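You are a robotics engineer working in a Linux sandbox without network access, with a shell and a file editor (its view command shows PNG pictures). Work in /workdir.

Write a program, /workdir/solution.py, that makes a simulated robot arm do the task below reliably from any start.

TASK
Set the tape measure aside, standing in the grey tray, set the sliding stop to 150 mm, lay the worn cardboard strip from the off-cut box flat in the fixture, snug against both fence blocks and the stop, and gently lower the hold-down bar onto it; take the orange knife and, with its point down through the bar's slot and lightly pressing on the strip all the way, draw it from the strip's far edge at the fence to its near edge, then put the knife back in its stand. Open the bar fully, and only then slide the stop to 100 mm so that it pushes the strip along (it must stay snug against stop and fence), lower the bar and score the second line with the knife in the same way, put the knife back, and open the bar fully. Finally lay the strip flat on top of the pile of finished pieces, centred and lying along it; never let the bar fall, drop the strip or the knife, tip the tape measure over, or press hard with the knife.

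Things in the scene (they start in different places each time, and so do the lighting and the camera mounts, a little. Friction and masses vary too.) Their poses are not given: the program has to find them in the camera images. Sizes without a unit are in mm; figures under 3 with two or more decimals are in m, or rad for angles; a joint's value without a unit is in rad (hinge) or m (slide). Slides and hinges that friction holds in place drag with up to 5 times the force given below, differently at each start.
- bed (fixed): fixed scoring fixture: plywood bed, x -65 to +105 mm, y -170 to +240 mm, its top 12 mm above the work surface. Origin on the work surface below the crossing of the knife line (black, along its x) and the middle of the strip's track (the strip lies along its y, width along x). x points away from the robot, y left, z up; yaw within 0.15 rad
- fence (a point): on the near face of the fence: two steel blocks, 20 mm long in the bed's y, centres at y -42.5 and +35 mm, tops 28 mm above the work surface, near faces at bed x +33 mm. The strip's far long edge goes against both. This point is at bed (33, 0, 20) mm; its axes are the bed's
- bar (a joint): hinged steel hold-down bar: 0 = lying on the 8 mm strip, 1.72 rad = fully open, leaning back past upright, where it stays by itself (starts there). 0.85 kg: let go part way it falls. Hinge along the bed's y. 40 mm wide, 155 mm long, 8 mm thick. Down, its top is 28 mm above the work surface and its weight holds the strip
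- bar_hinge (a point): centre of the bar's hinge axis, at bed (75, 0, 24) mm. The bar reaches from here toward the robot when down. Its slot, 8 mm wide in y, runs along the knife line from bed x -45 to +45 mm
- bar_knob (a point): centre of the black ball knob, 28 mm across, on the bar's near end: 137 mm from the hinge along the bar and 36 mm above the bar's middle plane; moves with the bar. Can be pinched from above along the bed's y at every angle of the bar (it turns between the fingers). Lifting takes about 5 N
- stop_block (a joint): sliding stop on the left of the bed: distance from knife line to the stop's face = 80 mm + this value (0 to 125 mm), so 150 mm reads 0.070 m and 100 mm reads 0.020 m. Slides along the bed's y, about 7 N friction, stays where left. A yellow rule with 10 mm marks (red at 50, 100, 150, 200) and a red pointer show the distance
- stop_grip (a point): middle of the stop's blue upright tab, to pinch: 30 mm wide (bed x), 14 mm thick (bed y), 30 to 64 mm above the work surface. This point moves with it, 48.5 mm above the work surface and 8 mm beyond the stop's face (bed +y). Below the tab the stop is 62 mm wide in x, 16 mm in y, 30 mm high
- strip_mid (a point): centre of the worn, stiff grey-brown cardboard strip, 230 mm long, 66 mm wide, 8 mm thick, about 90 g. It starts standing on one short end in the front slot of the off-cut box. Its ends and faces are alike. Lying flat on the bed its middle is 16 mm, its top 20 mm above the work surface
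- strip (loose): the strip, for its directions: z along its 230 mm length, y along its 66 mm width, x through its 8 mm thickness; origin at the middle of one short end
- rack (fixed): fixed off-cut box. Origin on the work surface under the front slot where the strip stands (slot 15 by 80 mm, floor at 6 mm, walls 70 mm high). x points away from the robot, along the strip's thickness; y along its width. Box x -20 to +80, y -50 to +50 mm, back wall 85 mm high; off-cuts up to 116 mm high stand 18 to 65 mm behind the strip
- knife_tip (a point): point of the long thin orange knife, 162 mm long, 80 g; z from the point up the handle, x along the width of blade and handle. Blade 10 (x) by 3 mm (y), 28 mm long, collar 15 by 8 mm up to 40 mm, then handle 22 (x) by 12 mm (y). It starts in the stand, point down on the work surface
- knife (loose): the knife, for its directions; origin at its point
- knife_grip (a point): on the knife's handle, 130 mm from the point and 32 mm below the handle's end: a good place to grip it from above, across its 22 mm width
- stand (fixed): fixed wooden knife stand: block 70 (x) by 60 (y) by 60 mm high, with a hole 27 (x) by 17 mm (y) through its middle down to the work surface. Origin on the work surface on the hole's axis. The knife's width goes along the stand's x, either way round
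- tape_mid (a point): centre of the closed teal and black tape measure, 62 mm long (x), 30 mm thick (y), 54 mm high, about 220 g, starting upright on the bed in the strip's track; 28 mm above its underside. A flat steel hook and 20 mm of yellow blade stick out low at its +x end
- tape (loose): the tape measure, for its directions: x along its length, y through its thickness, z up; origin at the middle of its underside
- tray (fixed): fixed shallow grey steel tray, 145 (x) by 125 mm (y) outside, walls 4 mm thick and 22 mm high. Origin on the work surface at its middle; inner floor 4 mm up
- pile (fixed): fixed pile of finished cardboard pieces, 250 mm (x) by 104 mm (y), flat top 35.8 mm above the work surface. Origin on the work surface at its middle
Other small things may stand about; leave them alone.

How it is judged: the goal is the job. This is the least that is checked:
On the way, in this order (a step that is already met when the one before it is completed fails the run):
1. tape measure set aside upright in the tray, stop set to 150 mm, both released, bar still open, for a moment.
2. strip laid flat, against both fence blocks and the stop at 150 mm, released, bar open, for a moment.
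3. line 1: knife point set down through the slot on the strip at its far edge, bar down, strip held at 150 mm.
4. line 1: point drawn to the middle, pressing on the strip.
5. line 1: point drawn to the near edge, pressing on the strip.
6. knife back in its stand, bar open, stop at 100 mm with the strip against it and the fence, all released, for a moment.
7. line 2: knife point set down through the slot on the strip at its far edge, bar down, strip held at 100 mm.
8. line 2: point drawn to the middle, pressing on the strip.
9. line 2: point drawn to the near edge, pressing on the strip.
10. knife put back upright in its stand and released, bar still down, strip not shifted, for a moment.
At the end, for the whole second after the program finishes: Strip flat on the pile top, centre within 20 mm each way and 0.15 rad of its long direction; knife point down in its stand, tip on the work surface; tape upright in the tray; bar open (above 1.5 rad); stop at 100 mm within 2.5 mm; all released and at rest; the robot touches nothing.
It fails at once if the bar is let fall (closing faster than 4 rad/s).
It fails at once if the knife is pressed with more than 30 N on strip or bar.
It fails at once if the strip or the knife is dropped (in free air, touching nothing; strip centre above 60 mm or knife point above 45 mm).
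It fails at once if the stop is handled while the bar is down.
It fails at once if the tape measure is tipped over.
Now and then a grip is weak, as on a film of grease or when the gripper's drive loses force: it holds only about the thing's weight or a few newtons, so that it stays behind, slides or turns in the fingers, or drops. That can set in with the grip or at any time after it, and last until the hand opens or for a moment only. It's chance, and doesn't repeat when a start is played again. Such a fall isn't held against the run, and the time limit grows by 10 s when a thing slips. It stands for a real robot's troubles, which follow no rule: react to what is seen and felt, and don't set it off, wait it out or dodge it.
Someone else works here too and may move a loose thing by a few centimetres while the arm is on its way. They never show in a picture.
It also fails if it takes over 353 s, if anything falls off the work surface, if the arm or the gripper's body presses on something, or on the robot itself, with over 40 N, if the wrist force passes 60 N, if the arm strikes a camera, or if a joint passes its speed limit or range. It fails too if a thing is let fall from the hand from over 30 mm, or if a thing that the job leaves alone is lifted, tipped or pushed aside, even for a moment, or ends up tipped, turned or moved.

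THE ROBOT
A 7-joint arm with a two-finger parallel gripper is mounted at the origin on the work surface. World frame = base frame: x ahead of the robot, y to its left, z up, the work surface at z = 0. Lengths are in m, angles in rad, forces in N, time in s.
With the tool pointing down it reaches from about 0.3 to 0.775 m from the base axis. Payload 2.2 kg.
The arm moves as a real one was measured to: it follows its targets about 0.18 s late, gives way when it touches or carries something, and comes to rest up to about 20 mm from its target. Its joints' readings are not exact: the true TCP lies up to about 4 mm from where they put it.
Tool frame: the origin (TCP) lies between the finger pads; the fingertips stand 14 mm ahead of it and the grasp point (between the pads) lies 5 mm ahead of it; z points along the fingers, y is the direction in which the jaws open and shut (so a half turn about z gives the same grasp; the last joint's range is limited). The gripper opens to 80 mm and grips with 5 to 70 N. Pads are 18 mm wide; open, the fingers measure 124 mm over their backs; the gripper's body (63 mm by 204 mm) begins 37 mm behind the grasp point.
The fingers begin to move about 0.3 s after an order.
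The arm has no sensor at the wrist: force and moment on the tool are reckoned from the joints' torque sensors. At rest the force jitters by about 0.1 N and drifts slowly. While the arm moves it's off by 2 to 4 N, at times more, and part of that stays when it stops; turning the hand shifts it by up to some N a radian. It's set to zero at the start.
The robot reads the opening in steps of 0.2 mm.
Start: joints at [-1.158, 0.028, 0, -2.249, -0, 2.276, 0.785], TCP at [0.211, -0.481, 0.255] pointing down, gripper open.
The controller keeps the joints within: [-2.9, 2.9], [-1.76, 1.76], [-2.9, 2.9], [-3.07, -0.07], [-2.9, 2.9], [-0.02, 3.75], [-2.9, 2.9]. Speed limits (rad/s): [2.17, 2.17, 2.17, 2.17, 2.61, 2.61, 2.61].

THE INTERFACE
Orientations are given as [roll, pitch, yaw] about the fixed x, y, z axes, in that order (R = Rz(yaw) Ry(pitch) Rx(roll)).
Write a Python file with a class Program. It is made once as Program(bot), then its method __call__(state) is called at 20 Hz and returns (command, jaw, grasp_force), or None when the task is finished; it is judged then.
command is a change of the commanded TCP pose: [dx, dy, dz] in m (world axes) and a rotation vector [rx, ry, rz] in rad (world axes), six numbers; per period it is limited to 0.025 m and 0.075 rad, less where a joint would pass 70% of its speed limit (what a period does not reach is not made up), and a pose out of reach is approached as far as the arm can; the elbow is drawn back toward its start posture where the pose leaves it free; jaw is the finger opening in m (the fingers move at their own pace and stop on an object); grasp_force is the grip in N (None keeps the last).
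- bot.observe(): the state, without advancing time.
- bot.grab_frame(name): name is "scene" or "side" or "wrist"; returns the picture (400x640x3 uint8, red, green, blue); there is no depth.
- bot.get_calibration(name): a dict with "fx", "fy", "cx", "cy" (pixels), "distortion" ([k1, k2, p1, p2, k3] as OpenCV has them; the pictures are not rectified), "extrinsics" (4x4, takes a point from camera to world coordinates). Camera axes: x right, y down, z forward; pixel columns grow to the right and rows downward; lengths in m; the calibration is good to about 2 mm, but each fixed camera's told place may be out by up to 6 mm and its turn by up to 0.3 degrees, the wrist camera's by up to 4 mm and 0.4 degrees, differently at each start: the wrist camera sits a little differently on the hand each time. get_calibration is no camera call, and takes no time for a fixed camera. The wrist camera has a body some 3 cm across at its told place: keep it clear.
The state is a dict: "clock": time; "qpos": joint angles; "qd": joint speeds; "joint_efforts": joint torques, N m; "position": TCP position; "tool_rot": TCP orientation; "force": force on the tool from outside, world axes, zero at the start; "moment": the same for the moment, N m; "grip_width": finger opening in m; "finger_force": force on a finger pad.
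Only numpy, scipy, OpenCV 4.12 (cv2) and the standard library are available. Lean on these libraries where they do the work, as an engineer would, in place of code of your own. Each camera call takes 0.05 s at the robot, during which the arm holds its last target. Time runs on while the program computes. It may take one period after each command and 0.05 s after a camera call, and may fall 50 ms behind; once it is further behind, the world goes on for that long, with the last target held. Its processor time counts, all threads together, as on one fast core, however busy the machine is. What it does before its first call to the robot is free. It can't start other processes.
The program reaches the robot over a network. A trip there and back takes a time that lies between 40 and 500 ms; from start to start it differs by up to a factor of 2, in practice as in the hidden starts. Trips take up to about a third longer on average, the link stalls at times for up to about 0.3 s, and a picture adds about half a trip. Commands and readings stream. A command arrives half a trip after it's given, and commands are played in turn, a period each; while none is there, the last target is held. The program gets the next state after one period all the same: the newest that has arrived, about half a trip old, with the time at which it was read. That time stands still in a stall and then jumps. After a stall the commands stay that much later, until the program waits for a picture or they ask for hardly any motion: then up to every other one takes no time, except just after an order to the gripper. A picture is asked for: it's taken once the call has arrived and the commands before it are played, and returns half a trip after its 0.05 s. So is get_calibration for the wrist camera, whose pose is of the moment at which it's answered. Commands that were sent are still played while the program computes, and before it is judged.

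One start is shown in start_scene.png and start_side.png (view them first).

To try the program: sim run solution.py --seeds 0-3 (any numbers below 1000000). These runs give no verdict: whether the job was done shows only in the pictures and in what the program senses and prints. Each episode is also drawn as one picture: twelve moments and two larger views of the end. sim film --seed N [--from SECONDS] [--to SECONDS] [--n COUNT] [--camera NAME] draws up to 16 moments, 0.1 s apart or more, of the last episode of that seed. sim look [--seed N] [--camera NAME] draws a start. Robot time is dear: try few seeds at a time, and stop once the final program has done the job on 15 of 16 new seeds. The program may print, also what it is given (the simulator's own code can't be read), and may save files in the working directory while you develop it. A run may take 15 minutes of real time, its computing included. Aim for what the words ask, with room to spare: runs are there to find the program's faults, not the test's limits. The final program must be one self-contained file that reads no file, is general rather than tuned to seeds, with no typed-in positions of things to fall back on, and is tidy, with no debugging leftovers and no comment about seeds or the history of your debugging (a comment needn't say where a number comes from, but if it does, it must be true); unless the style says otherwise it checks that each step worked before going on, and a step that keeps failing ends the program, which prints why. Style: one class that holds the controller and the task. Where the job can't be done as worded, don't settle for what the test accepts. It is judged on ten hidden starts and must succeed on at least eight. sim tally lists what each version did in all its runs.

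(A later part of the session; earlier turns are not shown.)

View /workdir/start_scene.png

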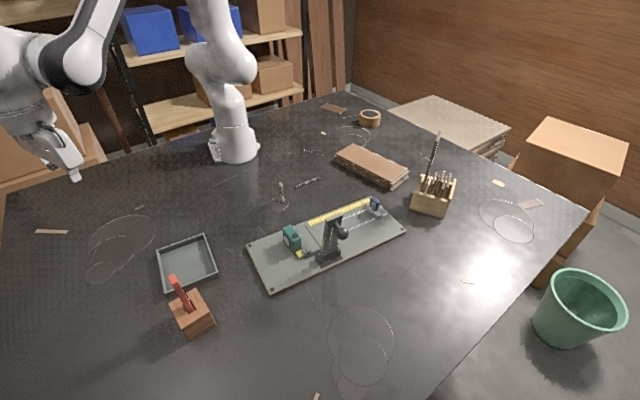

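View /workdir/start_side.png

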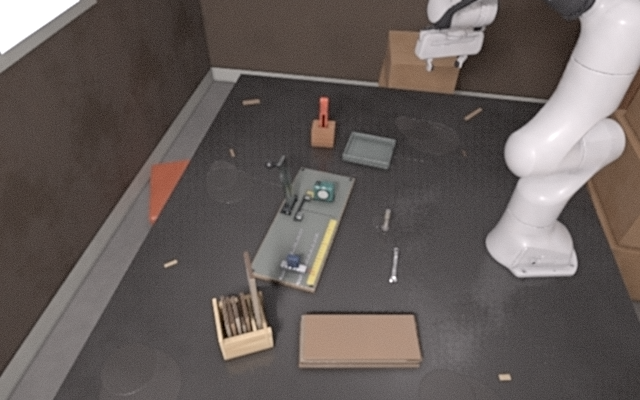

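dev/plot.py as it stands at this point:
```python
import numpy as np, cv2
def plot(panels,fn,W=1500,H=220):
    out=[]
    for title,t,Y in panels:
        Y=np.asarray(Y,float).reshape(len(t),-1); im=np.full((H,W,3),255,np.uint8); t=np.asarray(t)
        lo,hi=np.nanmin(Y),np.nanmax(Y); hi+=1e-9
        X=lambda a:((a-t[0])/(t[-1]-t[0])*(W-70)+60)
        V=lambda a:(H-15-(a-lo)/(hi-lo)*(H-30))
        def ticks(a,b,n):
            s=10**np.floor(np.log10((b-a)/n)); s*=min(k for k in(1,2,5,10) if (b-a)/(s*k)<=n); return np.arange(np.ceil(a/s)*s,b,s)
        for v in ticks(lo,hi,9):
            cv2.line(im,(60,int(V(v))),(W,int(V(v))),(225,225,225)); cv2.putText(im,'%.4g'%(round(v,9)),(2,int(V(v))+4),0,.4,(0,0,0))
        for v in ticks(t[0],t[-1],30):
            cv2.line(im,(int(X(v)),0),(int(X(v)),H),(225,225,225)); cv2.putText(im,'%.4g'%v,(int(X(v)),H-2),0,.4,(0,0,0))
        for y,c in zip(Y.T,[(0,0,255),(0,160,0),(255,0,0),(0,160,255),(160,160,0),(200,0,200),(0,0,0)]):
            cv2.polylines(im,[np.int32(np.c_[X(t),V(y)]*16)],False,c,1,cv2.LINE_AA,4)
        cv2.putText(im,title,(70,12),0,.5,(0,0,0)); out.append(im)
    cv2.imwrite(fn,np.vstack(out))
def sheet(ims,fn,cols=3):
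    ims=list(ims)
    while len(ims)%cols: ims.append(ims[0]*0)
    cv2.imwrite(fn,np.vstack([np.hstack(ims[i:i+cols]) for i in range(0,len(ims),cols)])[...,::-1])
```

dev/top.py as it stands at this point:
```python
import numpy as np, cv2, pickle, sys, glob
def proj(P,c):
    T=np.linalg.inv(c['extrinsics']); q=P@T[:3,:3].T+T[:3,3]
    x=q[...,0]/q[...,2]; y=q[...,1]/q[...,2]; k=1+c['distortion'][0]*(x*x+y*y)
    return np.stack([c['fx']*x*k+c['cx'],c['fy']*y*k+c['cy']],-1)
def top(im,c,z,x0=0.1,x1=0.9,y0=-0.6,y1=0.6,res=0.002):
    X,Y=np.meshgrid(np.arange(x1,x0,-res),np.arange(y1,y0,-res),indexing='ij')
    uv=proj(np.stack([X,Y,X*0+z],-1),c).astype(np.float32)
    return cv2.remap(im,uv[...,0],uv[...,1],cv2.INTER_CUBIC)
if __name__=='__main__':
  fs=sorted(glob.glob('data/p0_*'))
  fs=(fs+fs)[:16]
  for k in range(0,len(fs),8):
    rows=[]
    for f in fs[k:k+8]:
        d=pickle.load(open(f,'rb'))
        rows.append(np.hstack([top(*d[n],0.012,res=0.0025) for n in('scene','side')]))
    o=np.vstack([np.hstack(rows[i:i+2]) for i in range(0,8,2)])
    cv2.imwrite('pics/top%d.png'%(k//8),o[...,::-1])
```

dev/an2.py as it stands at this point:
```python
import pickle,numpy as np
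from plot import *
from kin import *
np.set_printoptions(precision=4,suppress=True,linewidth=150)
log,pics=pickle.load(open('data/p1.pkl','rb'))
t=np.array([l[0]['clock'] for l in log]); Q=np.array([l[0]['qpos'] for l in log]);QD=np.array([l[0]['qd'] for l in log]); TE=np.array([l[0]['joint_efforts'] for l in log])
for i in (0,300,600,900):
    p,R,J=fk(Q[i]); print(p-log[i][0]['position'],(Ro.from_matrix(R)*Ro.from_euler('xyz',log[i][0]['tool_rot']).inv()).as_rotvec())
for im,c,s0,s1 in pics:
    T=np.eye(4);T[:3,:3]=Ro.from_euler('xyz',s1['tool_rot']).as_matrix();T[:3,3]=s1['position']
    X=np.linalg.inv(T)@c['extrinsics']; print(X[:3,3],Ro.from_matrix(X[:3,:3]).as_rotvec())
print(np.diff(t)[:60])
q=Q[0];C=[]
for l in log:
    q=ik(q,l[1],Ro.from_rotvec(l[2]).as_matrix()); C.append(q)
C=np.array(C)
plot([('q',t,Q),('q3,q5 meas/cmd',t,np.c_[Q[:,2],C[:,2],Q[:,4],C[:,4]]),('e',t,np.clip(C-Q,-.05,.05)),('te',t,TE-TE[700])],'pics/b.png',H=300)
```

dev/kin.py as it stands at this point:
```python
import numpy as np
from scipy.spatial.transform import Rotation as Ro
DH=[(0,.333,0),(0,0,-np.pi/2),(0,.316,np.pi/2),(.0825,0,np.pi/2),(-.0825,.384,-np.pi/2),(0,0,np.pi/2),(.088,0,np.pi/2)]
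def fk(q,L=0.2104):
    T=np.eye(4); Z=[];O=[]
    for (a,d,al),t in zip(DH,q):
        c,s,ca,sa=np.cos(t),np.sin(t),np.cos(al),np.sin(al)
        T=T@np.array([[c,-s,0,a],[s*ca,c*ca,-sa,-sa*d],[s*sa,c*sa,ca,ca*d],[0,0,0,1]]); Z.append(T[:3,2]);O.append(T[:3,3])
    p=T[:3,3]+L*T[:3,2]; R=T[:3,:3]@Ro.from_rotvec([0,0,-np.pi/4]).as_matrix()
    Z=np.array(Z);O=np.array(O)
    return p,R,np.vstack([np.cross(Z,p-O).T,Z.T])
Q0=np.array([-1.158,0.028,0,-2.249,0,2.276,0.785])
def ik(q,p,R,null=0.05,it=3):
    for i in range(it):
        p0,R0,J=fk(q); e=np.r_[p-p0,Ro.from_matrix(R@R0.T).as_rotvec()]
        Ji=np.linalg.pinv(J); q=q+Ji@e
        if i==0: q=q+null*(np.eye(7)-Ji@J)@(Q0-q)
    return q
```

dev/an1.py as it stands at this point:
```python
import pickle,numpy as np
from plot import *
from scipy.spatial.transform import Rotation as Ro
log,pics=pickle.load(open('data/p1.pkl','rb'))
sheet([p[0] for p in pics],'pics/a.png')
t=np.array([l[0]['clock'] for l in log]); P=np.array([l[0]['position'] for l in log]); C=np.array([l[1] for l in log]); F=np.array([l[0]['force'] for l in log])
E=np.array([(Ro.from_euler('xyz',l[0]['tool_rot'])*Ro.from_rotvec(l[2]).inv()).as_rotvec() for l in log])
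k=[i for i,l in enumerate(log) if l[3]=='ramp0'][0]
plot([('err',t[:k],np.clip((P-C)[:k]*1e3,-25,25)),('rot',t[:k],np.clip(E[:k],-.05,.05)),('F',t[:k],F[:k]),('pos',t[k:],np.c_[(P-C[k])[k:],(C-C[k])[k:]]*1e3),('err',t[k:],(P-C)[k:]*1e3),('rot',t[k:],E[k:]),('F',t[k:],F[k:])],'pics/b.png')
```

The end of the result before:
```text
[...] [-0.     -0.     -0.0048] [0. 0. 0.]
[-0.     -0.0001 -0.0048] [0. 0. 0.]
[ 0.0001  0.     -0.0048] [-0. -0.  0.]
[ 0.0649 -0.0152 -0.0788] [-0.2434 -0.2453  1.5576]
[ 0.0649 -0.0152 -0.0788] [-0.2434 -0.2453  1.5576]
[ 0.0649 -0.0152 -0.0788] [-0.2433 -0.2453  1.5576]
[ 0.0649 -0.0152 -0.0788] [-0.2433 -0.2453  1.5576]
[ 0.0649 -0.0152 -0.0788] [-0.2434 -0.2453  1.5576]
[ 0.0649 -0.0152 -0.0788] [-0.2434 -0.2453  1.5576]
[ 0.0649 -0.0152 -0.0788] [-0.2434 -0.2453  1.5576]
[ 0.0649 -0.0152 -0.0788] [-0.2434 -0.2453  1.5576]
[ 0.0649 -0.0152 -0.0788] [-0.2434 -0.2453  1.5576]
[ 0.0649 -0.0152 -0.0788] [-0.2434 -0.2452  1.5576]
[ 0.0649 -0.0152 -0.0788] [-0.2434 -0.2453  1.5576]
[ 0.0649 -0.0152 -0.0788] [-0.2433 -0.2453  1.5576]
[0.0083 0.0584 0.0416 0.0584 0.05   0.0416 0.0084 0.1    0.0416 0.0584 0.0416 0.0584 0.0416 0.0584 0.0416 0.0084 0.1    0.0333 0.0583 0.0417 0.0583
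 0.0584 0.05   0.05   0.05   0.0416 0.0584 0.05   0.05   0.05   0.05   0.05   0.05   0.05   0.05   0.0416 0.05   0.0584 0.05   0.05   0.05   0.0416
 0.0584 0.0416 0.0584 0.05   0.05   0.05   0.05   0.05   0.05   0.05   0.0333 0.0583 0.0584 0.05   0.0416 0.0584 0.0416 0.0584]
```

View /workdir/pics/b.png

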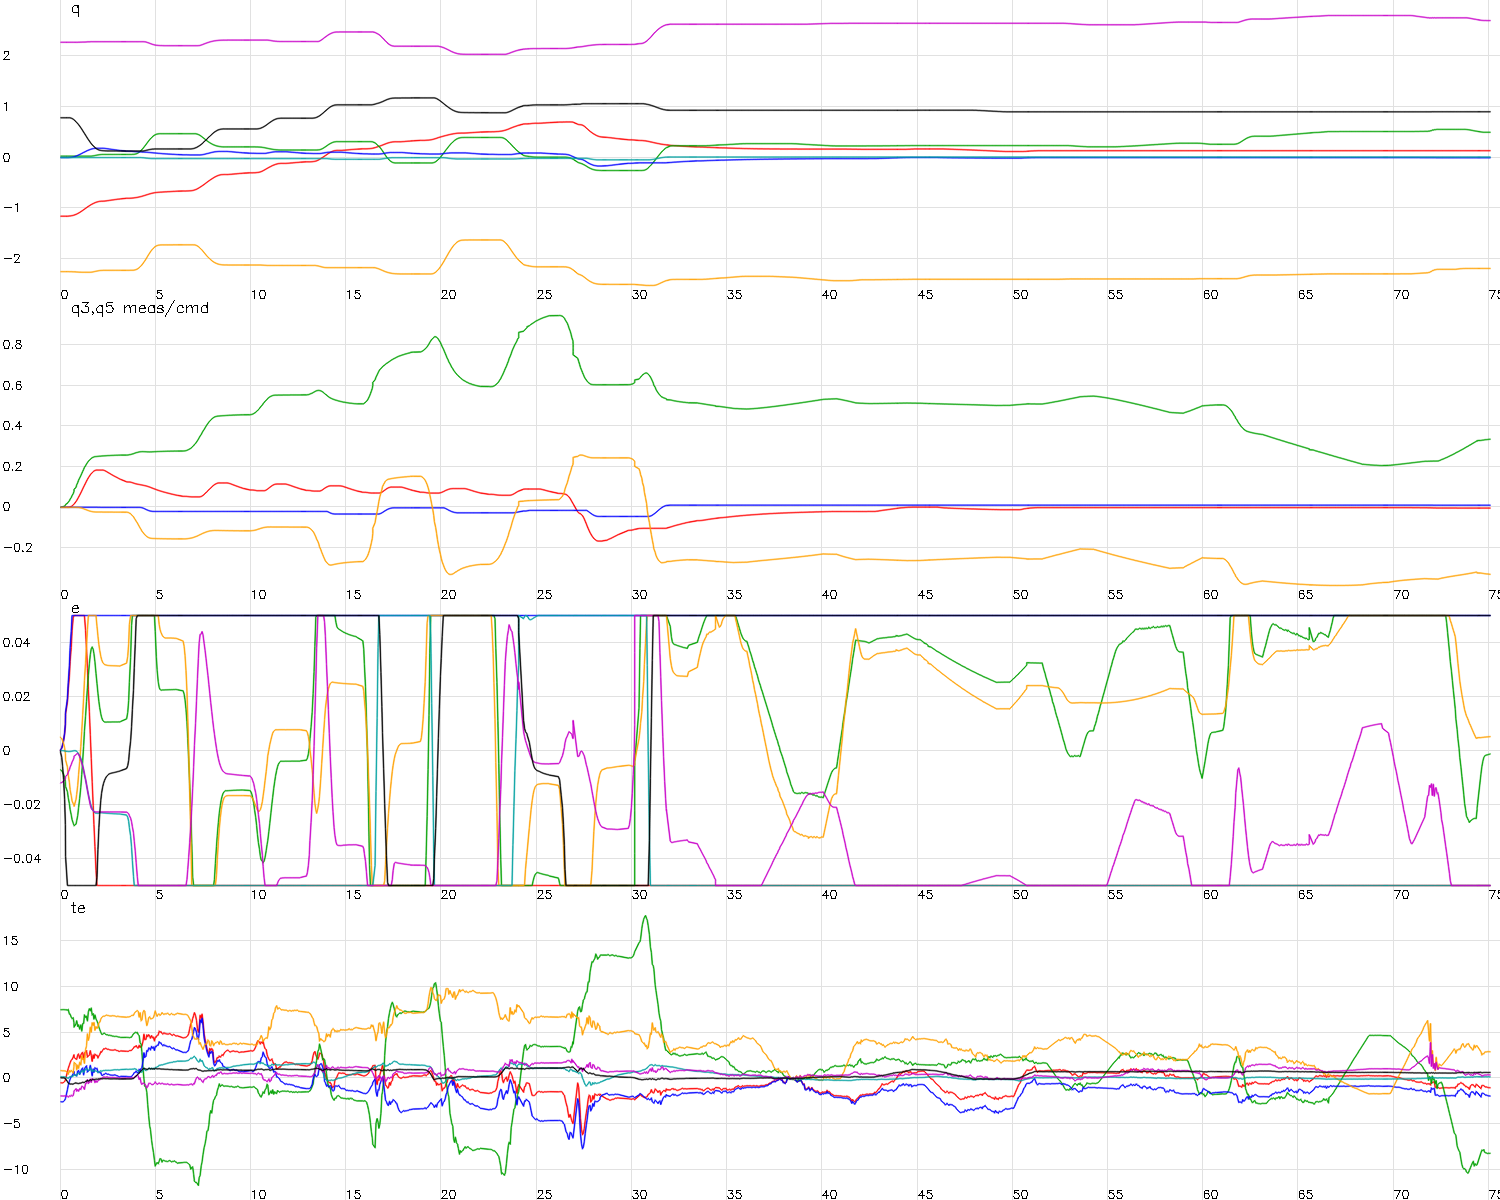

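```bash
cd /workdir; sed -i 's/L=0.2104/L=0.2056/; s/q=q+null\*(np.eye(7)-Ji@J)@(Q0-q)/q=q-null*(np.eye(7)-Ji@J)[:,2]*q[2]/' dev/kin.py
cat > dev/an2.py <<'E'
import pickle,numpy as np
from plot import *
from kin import *
np.set_printoptions(precision=4,suppress=True,linewidth=150)
log,pics=pickle.load(open('data/p1.pkl','rb'))
t=np.array([l[0]['clock'] for l in log]); Q=np.array([l[0]['qpos'] for l in log]);QD=np.array([l[0]['qd'] for l in log]); TE=np.array([l[0]['joint_efforts'] for l in log])
best=None
for null in (0.02,0.03,0.04,0.05):
    q=Q[0];C=[]
    for l in log:
        q=ik(q,l[1],Ro.from_rotvec(l[2]).as_matrix(),null); C.append(q)
    C=np.array(C); r=np.std((C[:-5]-Q[5:])[:,2]); print(null,r)
    if best is None or r<best[0]: best=(r,C)
C=best[1]
Kq=np.diag([40,30,50,25,35,25,10.]);Kx=np.diag([750,750,750,15,15,15.])
d=3
Cd=np.r_[C[:1].repeat(d,0),C[:-d]]
tau=[]
for q,c in zip(Q,Cd):
    J=fk(q,0.107)[2]; tau.append((Kq+J.T@Kx@J)@(c-q))
tau=np.array(tau)
plot([('q3 meas/cmd',t,np.c_[Q[:,2],C[:,2]])]+[('j%d'%(j+1),t,np.c_[np.clip(tau[:,j],-4,4),np.clip(QD[:,j]*40,-2,2)]) for j in range(7)],'pics/b.png',H=220,W=1900)
E
python3 dev/an2.py
```

View /workdir/pics/b.png

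```text
0.02 0.03300426487739385
0.03 0.010312529407026483
0.04 0.012144064416922892
0.05 0.020514240996626246
```

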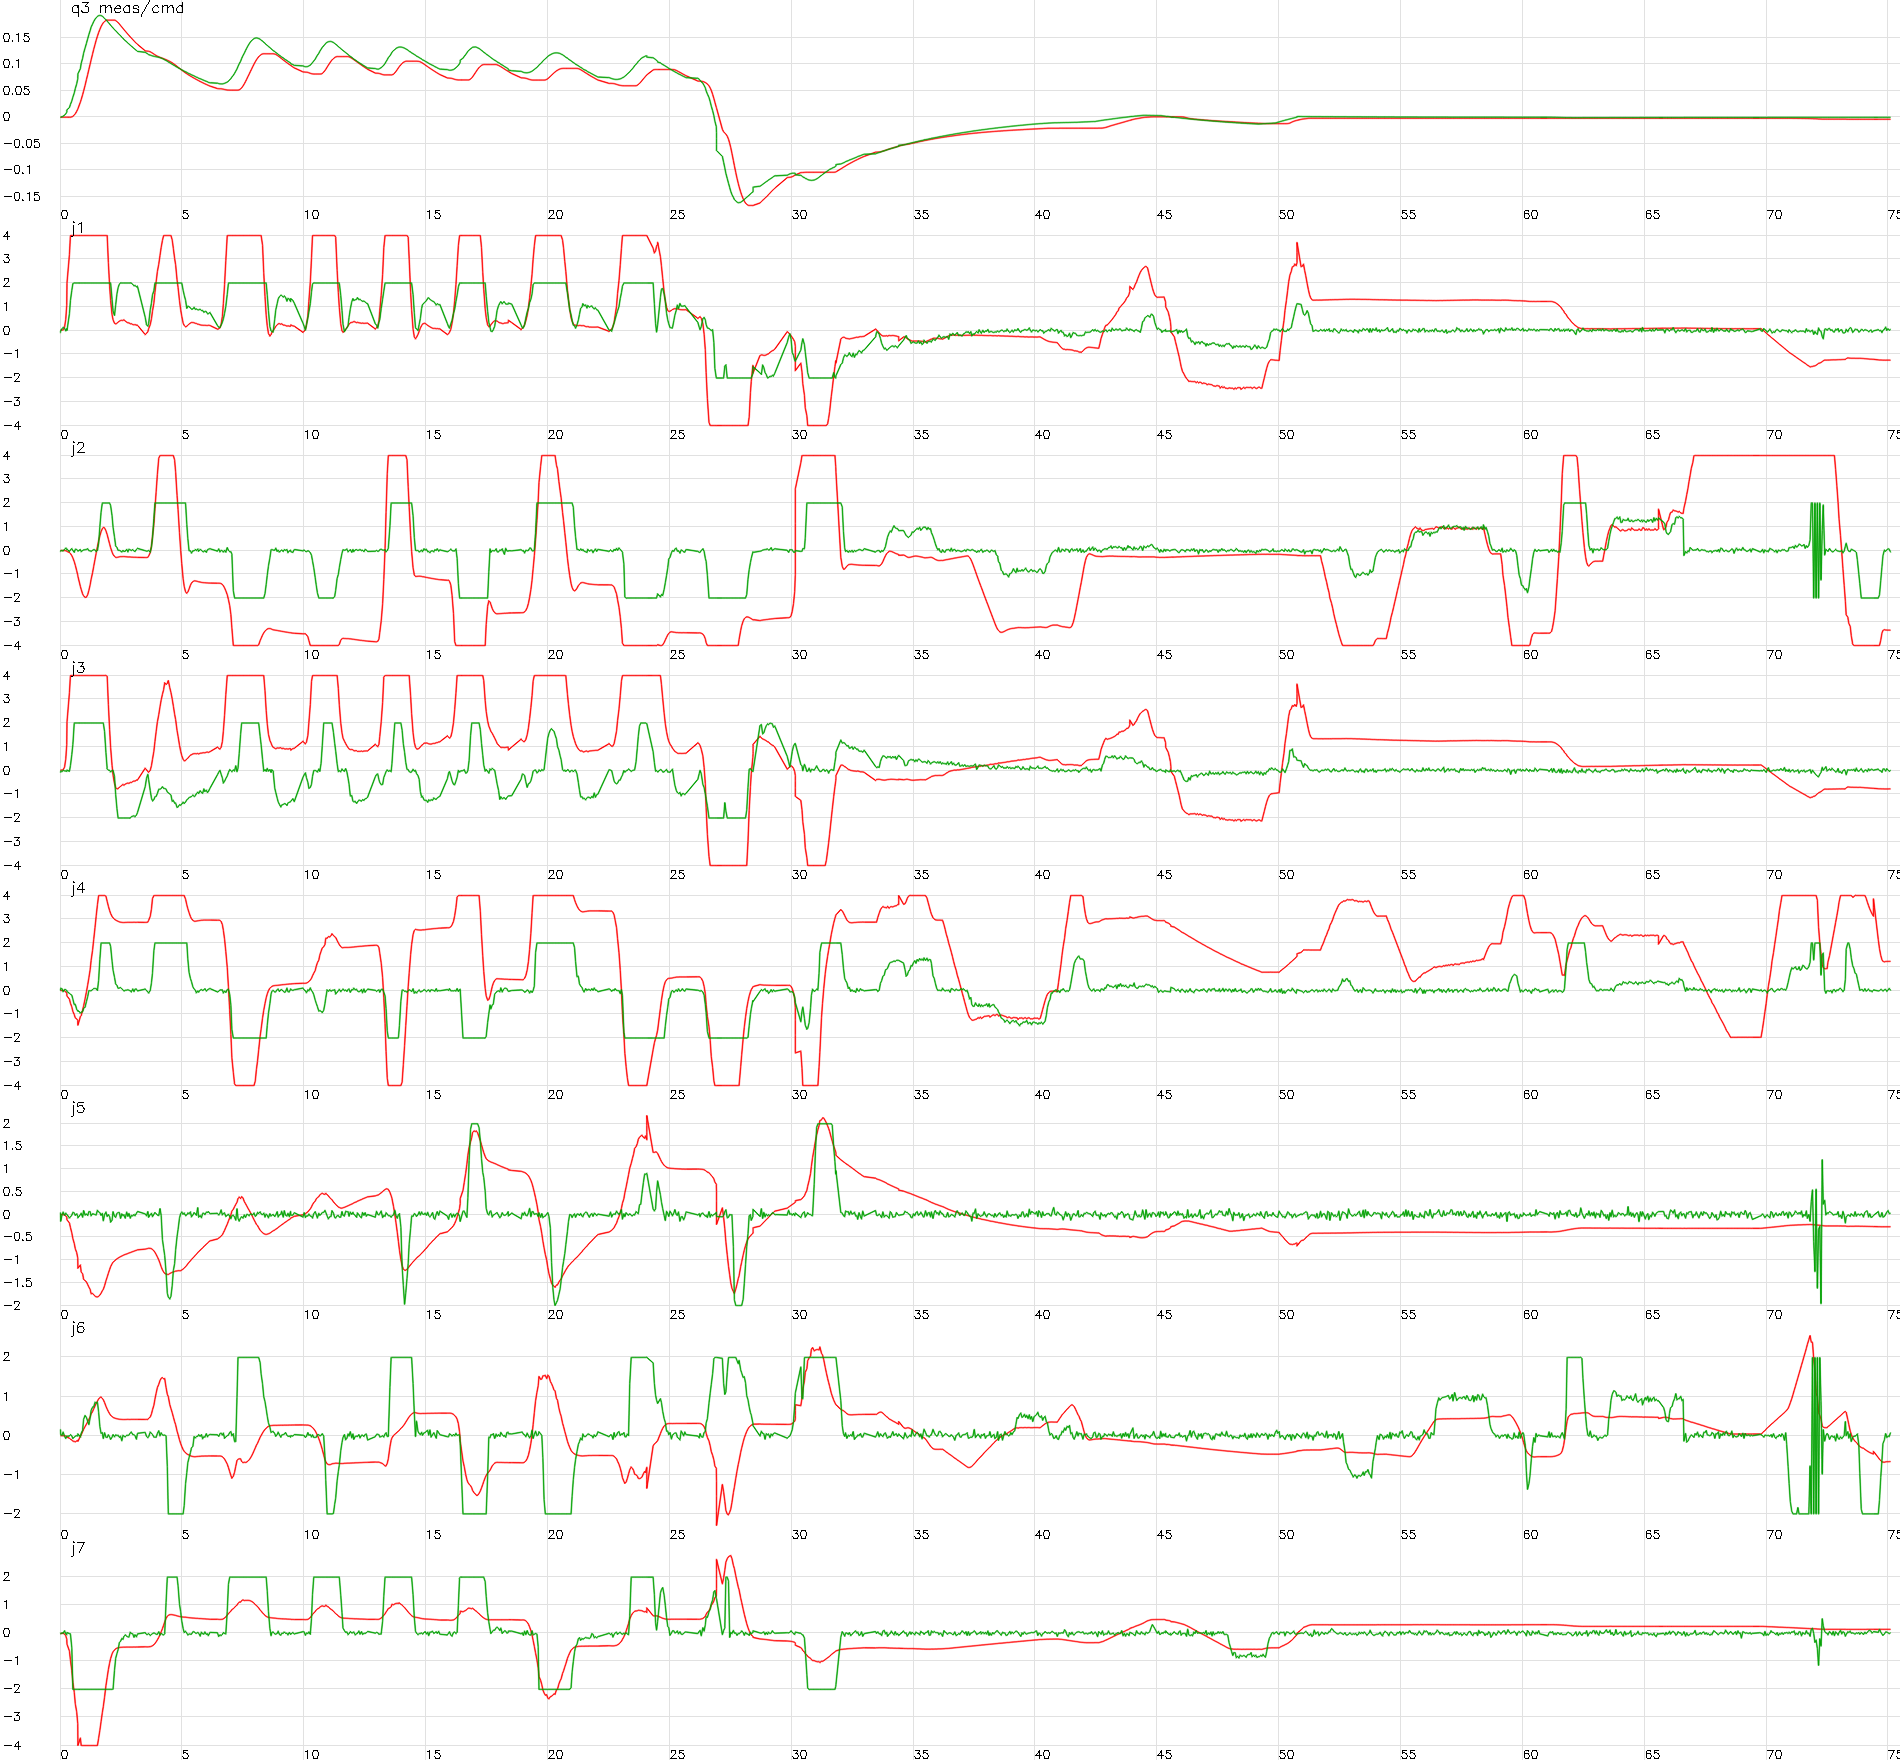

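```bash
cd /workdir; cat > dev/an3.py <<'E'
import pickle,numpy as np,cv2
from top import proj
from scipy.optimize import least_squares
from scipy.spatial.transform import Rotation as Ro
log,pics=pickle.load(open('data/p1.pkl','rb'))
im,c,_,_=pics[3]
# bed corners picked by eye
px=np.array([[101,41],[590,93],[533,274],[113,233]],float)
B=np.array([[105,240,12],[105,-170,12],[-65,-170,12],[-65,240,12]])/1e3
def W(x,P): return Ro.from_rotvec([0,0,x[3]]).apply(P.reshape(-1,3)).reshape(P.shape)+x[:3]
r=least_squares(lambda x:(proj(W(x,B),c)-px).ravel(),[.55,-.03,0,0]);print(r.x,r.fun)
out=[]
for k in (3,4,2):
    im,c,_,_=pics[k]
    X,Y=np.meshgrid(np.arange(.12,-.08,-.00025),np.arange(.26,-.19,-.00025),indexing='ij')
    uv=proj(W(r.x,np.stack([X,Y,X*0+.012],-1)),c).astype(np.float32)
    o=cv2.remap(im,uv[...,0],uv[...,1],cv2.INTER_CUBIC)
    for y in range(-180,260,20): cv2.putText(o,str(y),(int((260-y)*4),12),0,.4,(255,255,0)); cv2.line(o,(int((260-y)*4),0),(int((260-y)*4),30),(255,255,0))
    for x in range(-70,120,10): cv2.putText(o,str(x),(0,int((120-x)*4)),0,.4,(255,255,0)); cv2.line(o,(0,int((120-x)*4)),(40,int((120-x)*4)),(255,255,0))
    out.append(o)
cv2.imwrite('pics/a.png',np.vstack(out[:2])[...,::-1])
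def crop(k,x,y,w=213,h=160): return cv2.resize(pics[k][0][y:y+h,x:x+w],None,fx=3,fy=3,interpolation=cv2.INTER_CUBIC)
from plot import sheet
sheet([crop(1,240,90),crop(2,250,110),crop(3,400,120),crop(6,300,60),crop(6,300,140),crop(9,30,10),crop(2,130,0),crop(3,320,0),crop(10,270,240)],'pics/b.png')
E
python3 dev/an3.py
```

View /workdir/pics/a.png

View /workdir/pics/b.png

```text
[ 0.54489893 -0.04091305  0.00138188 -0.08320725] [-0.32936995 -1.11801057 -0.94384834  1.31241413  1.15890091 -1.1298227
  0.24335985  0.93675161]
```

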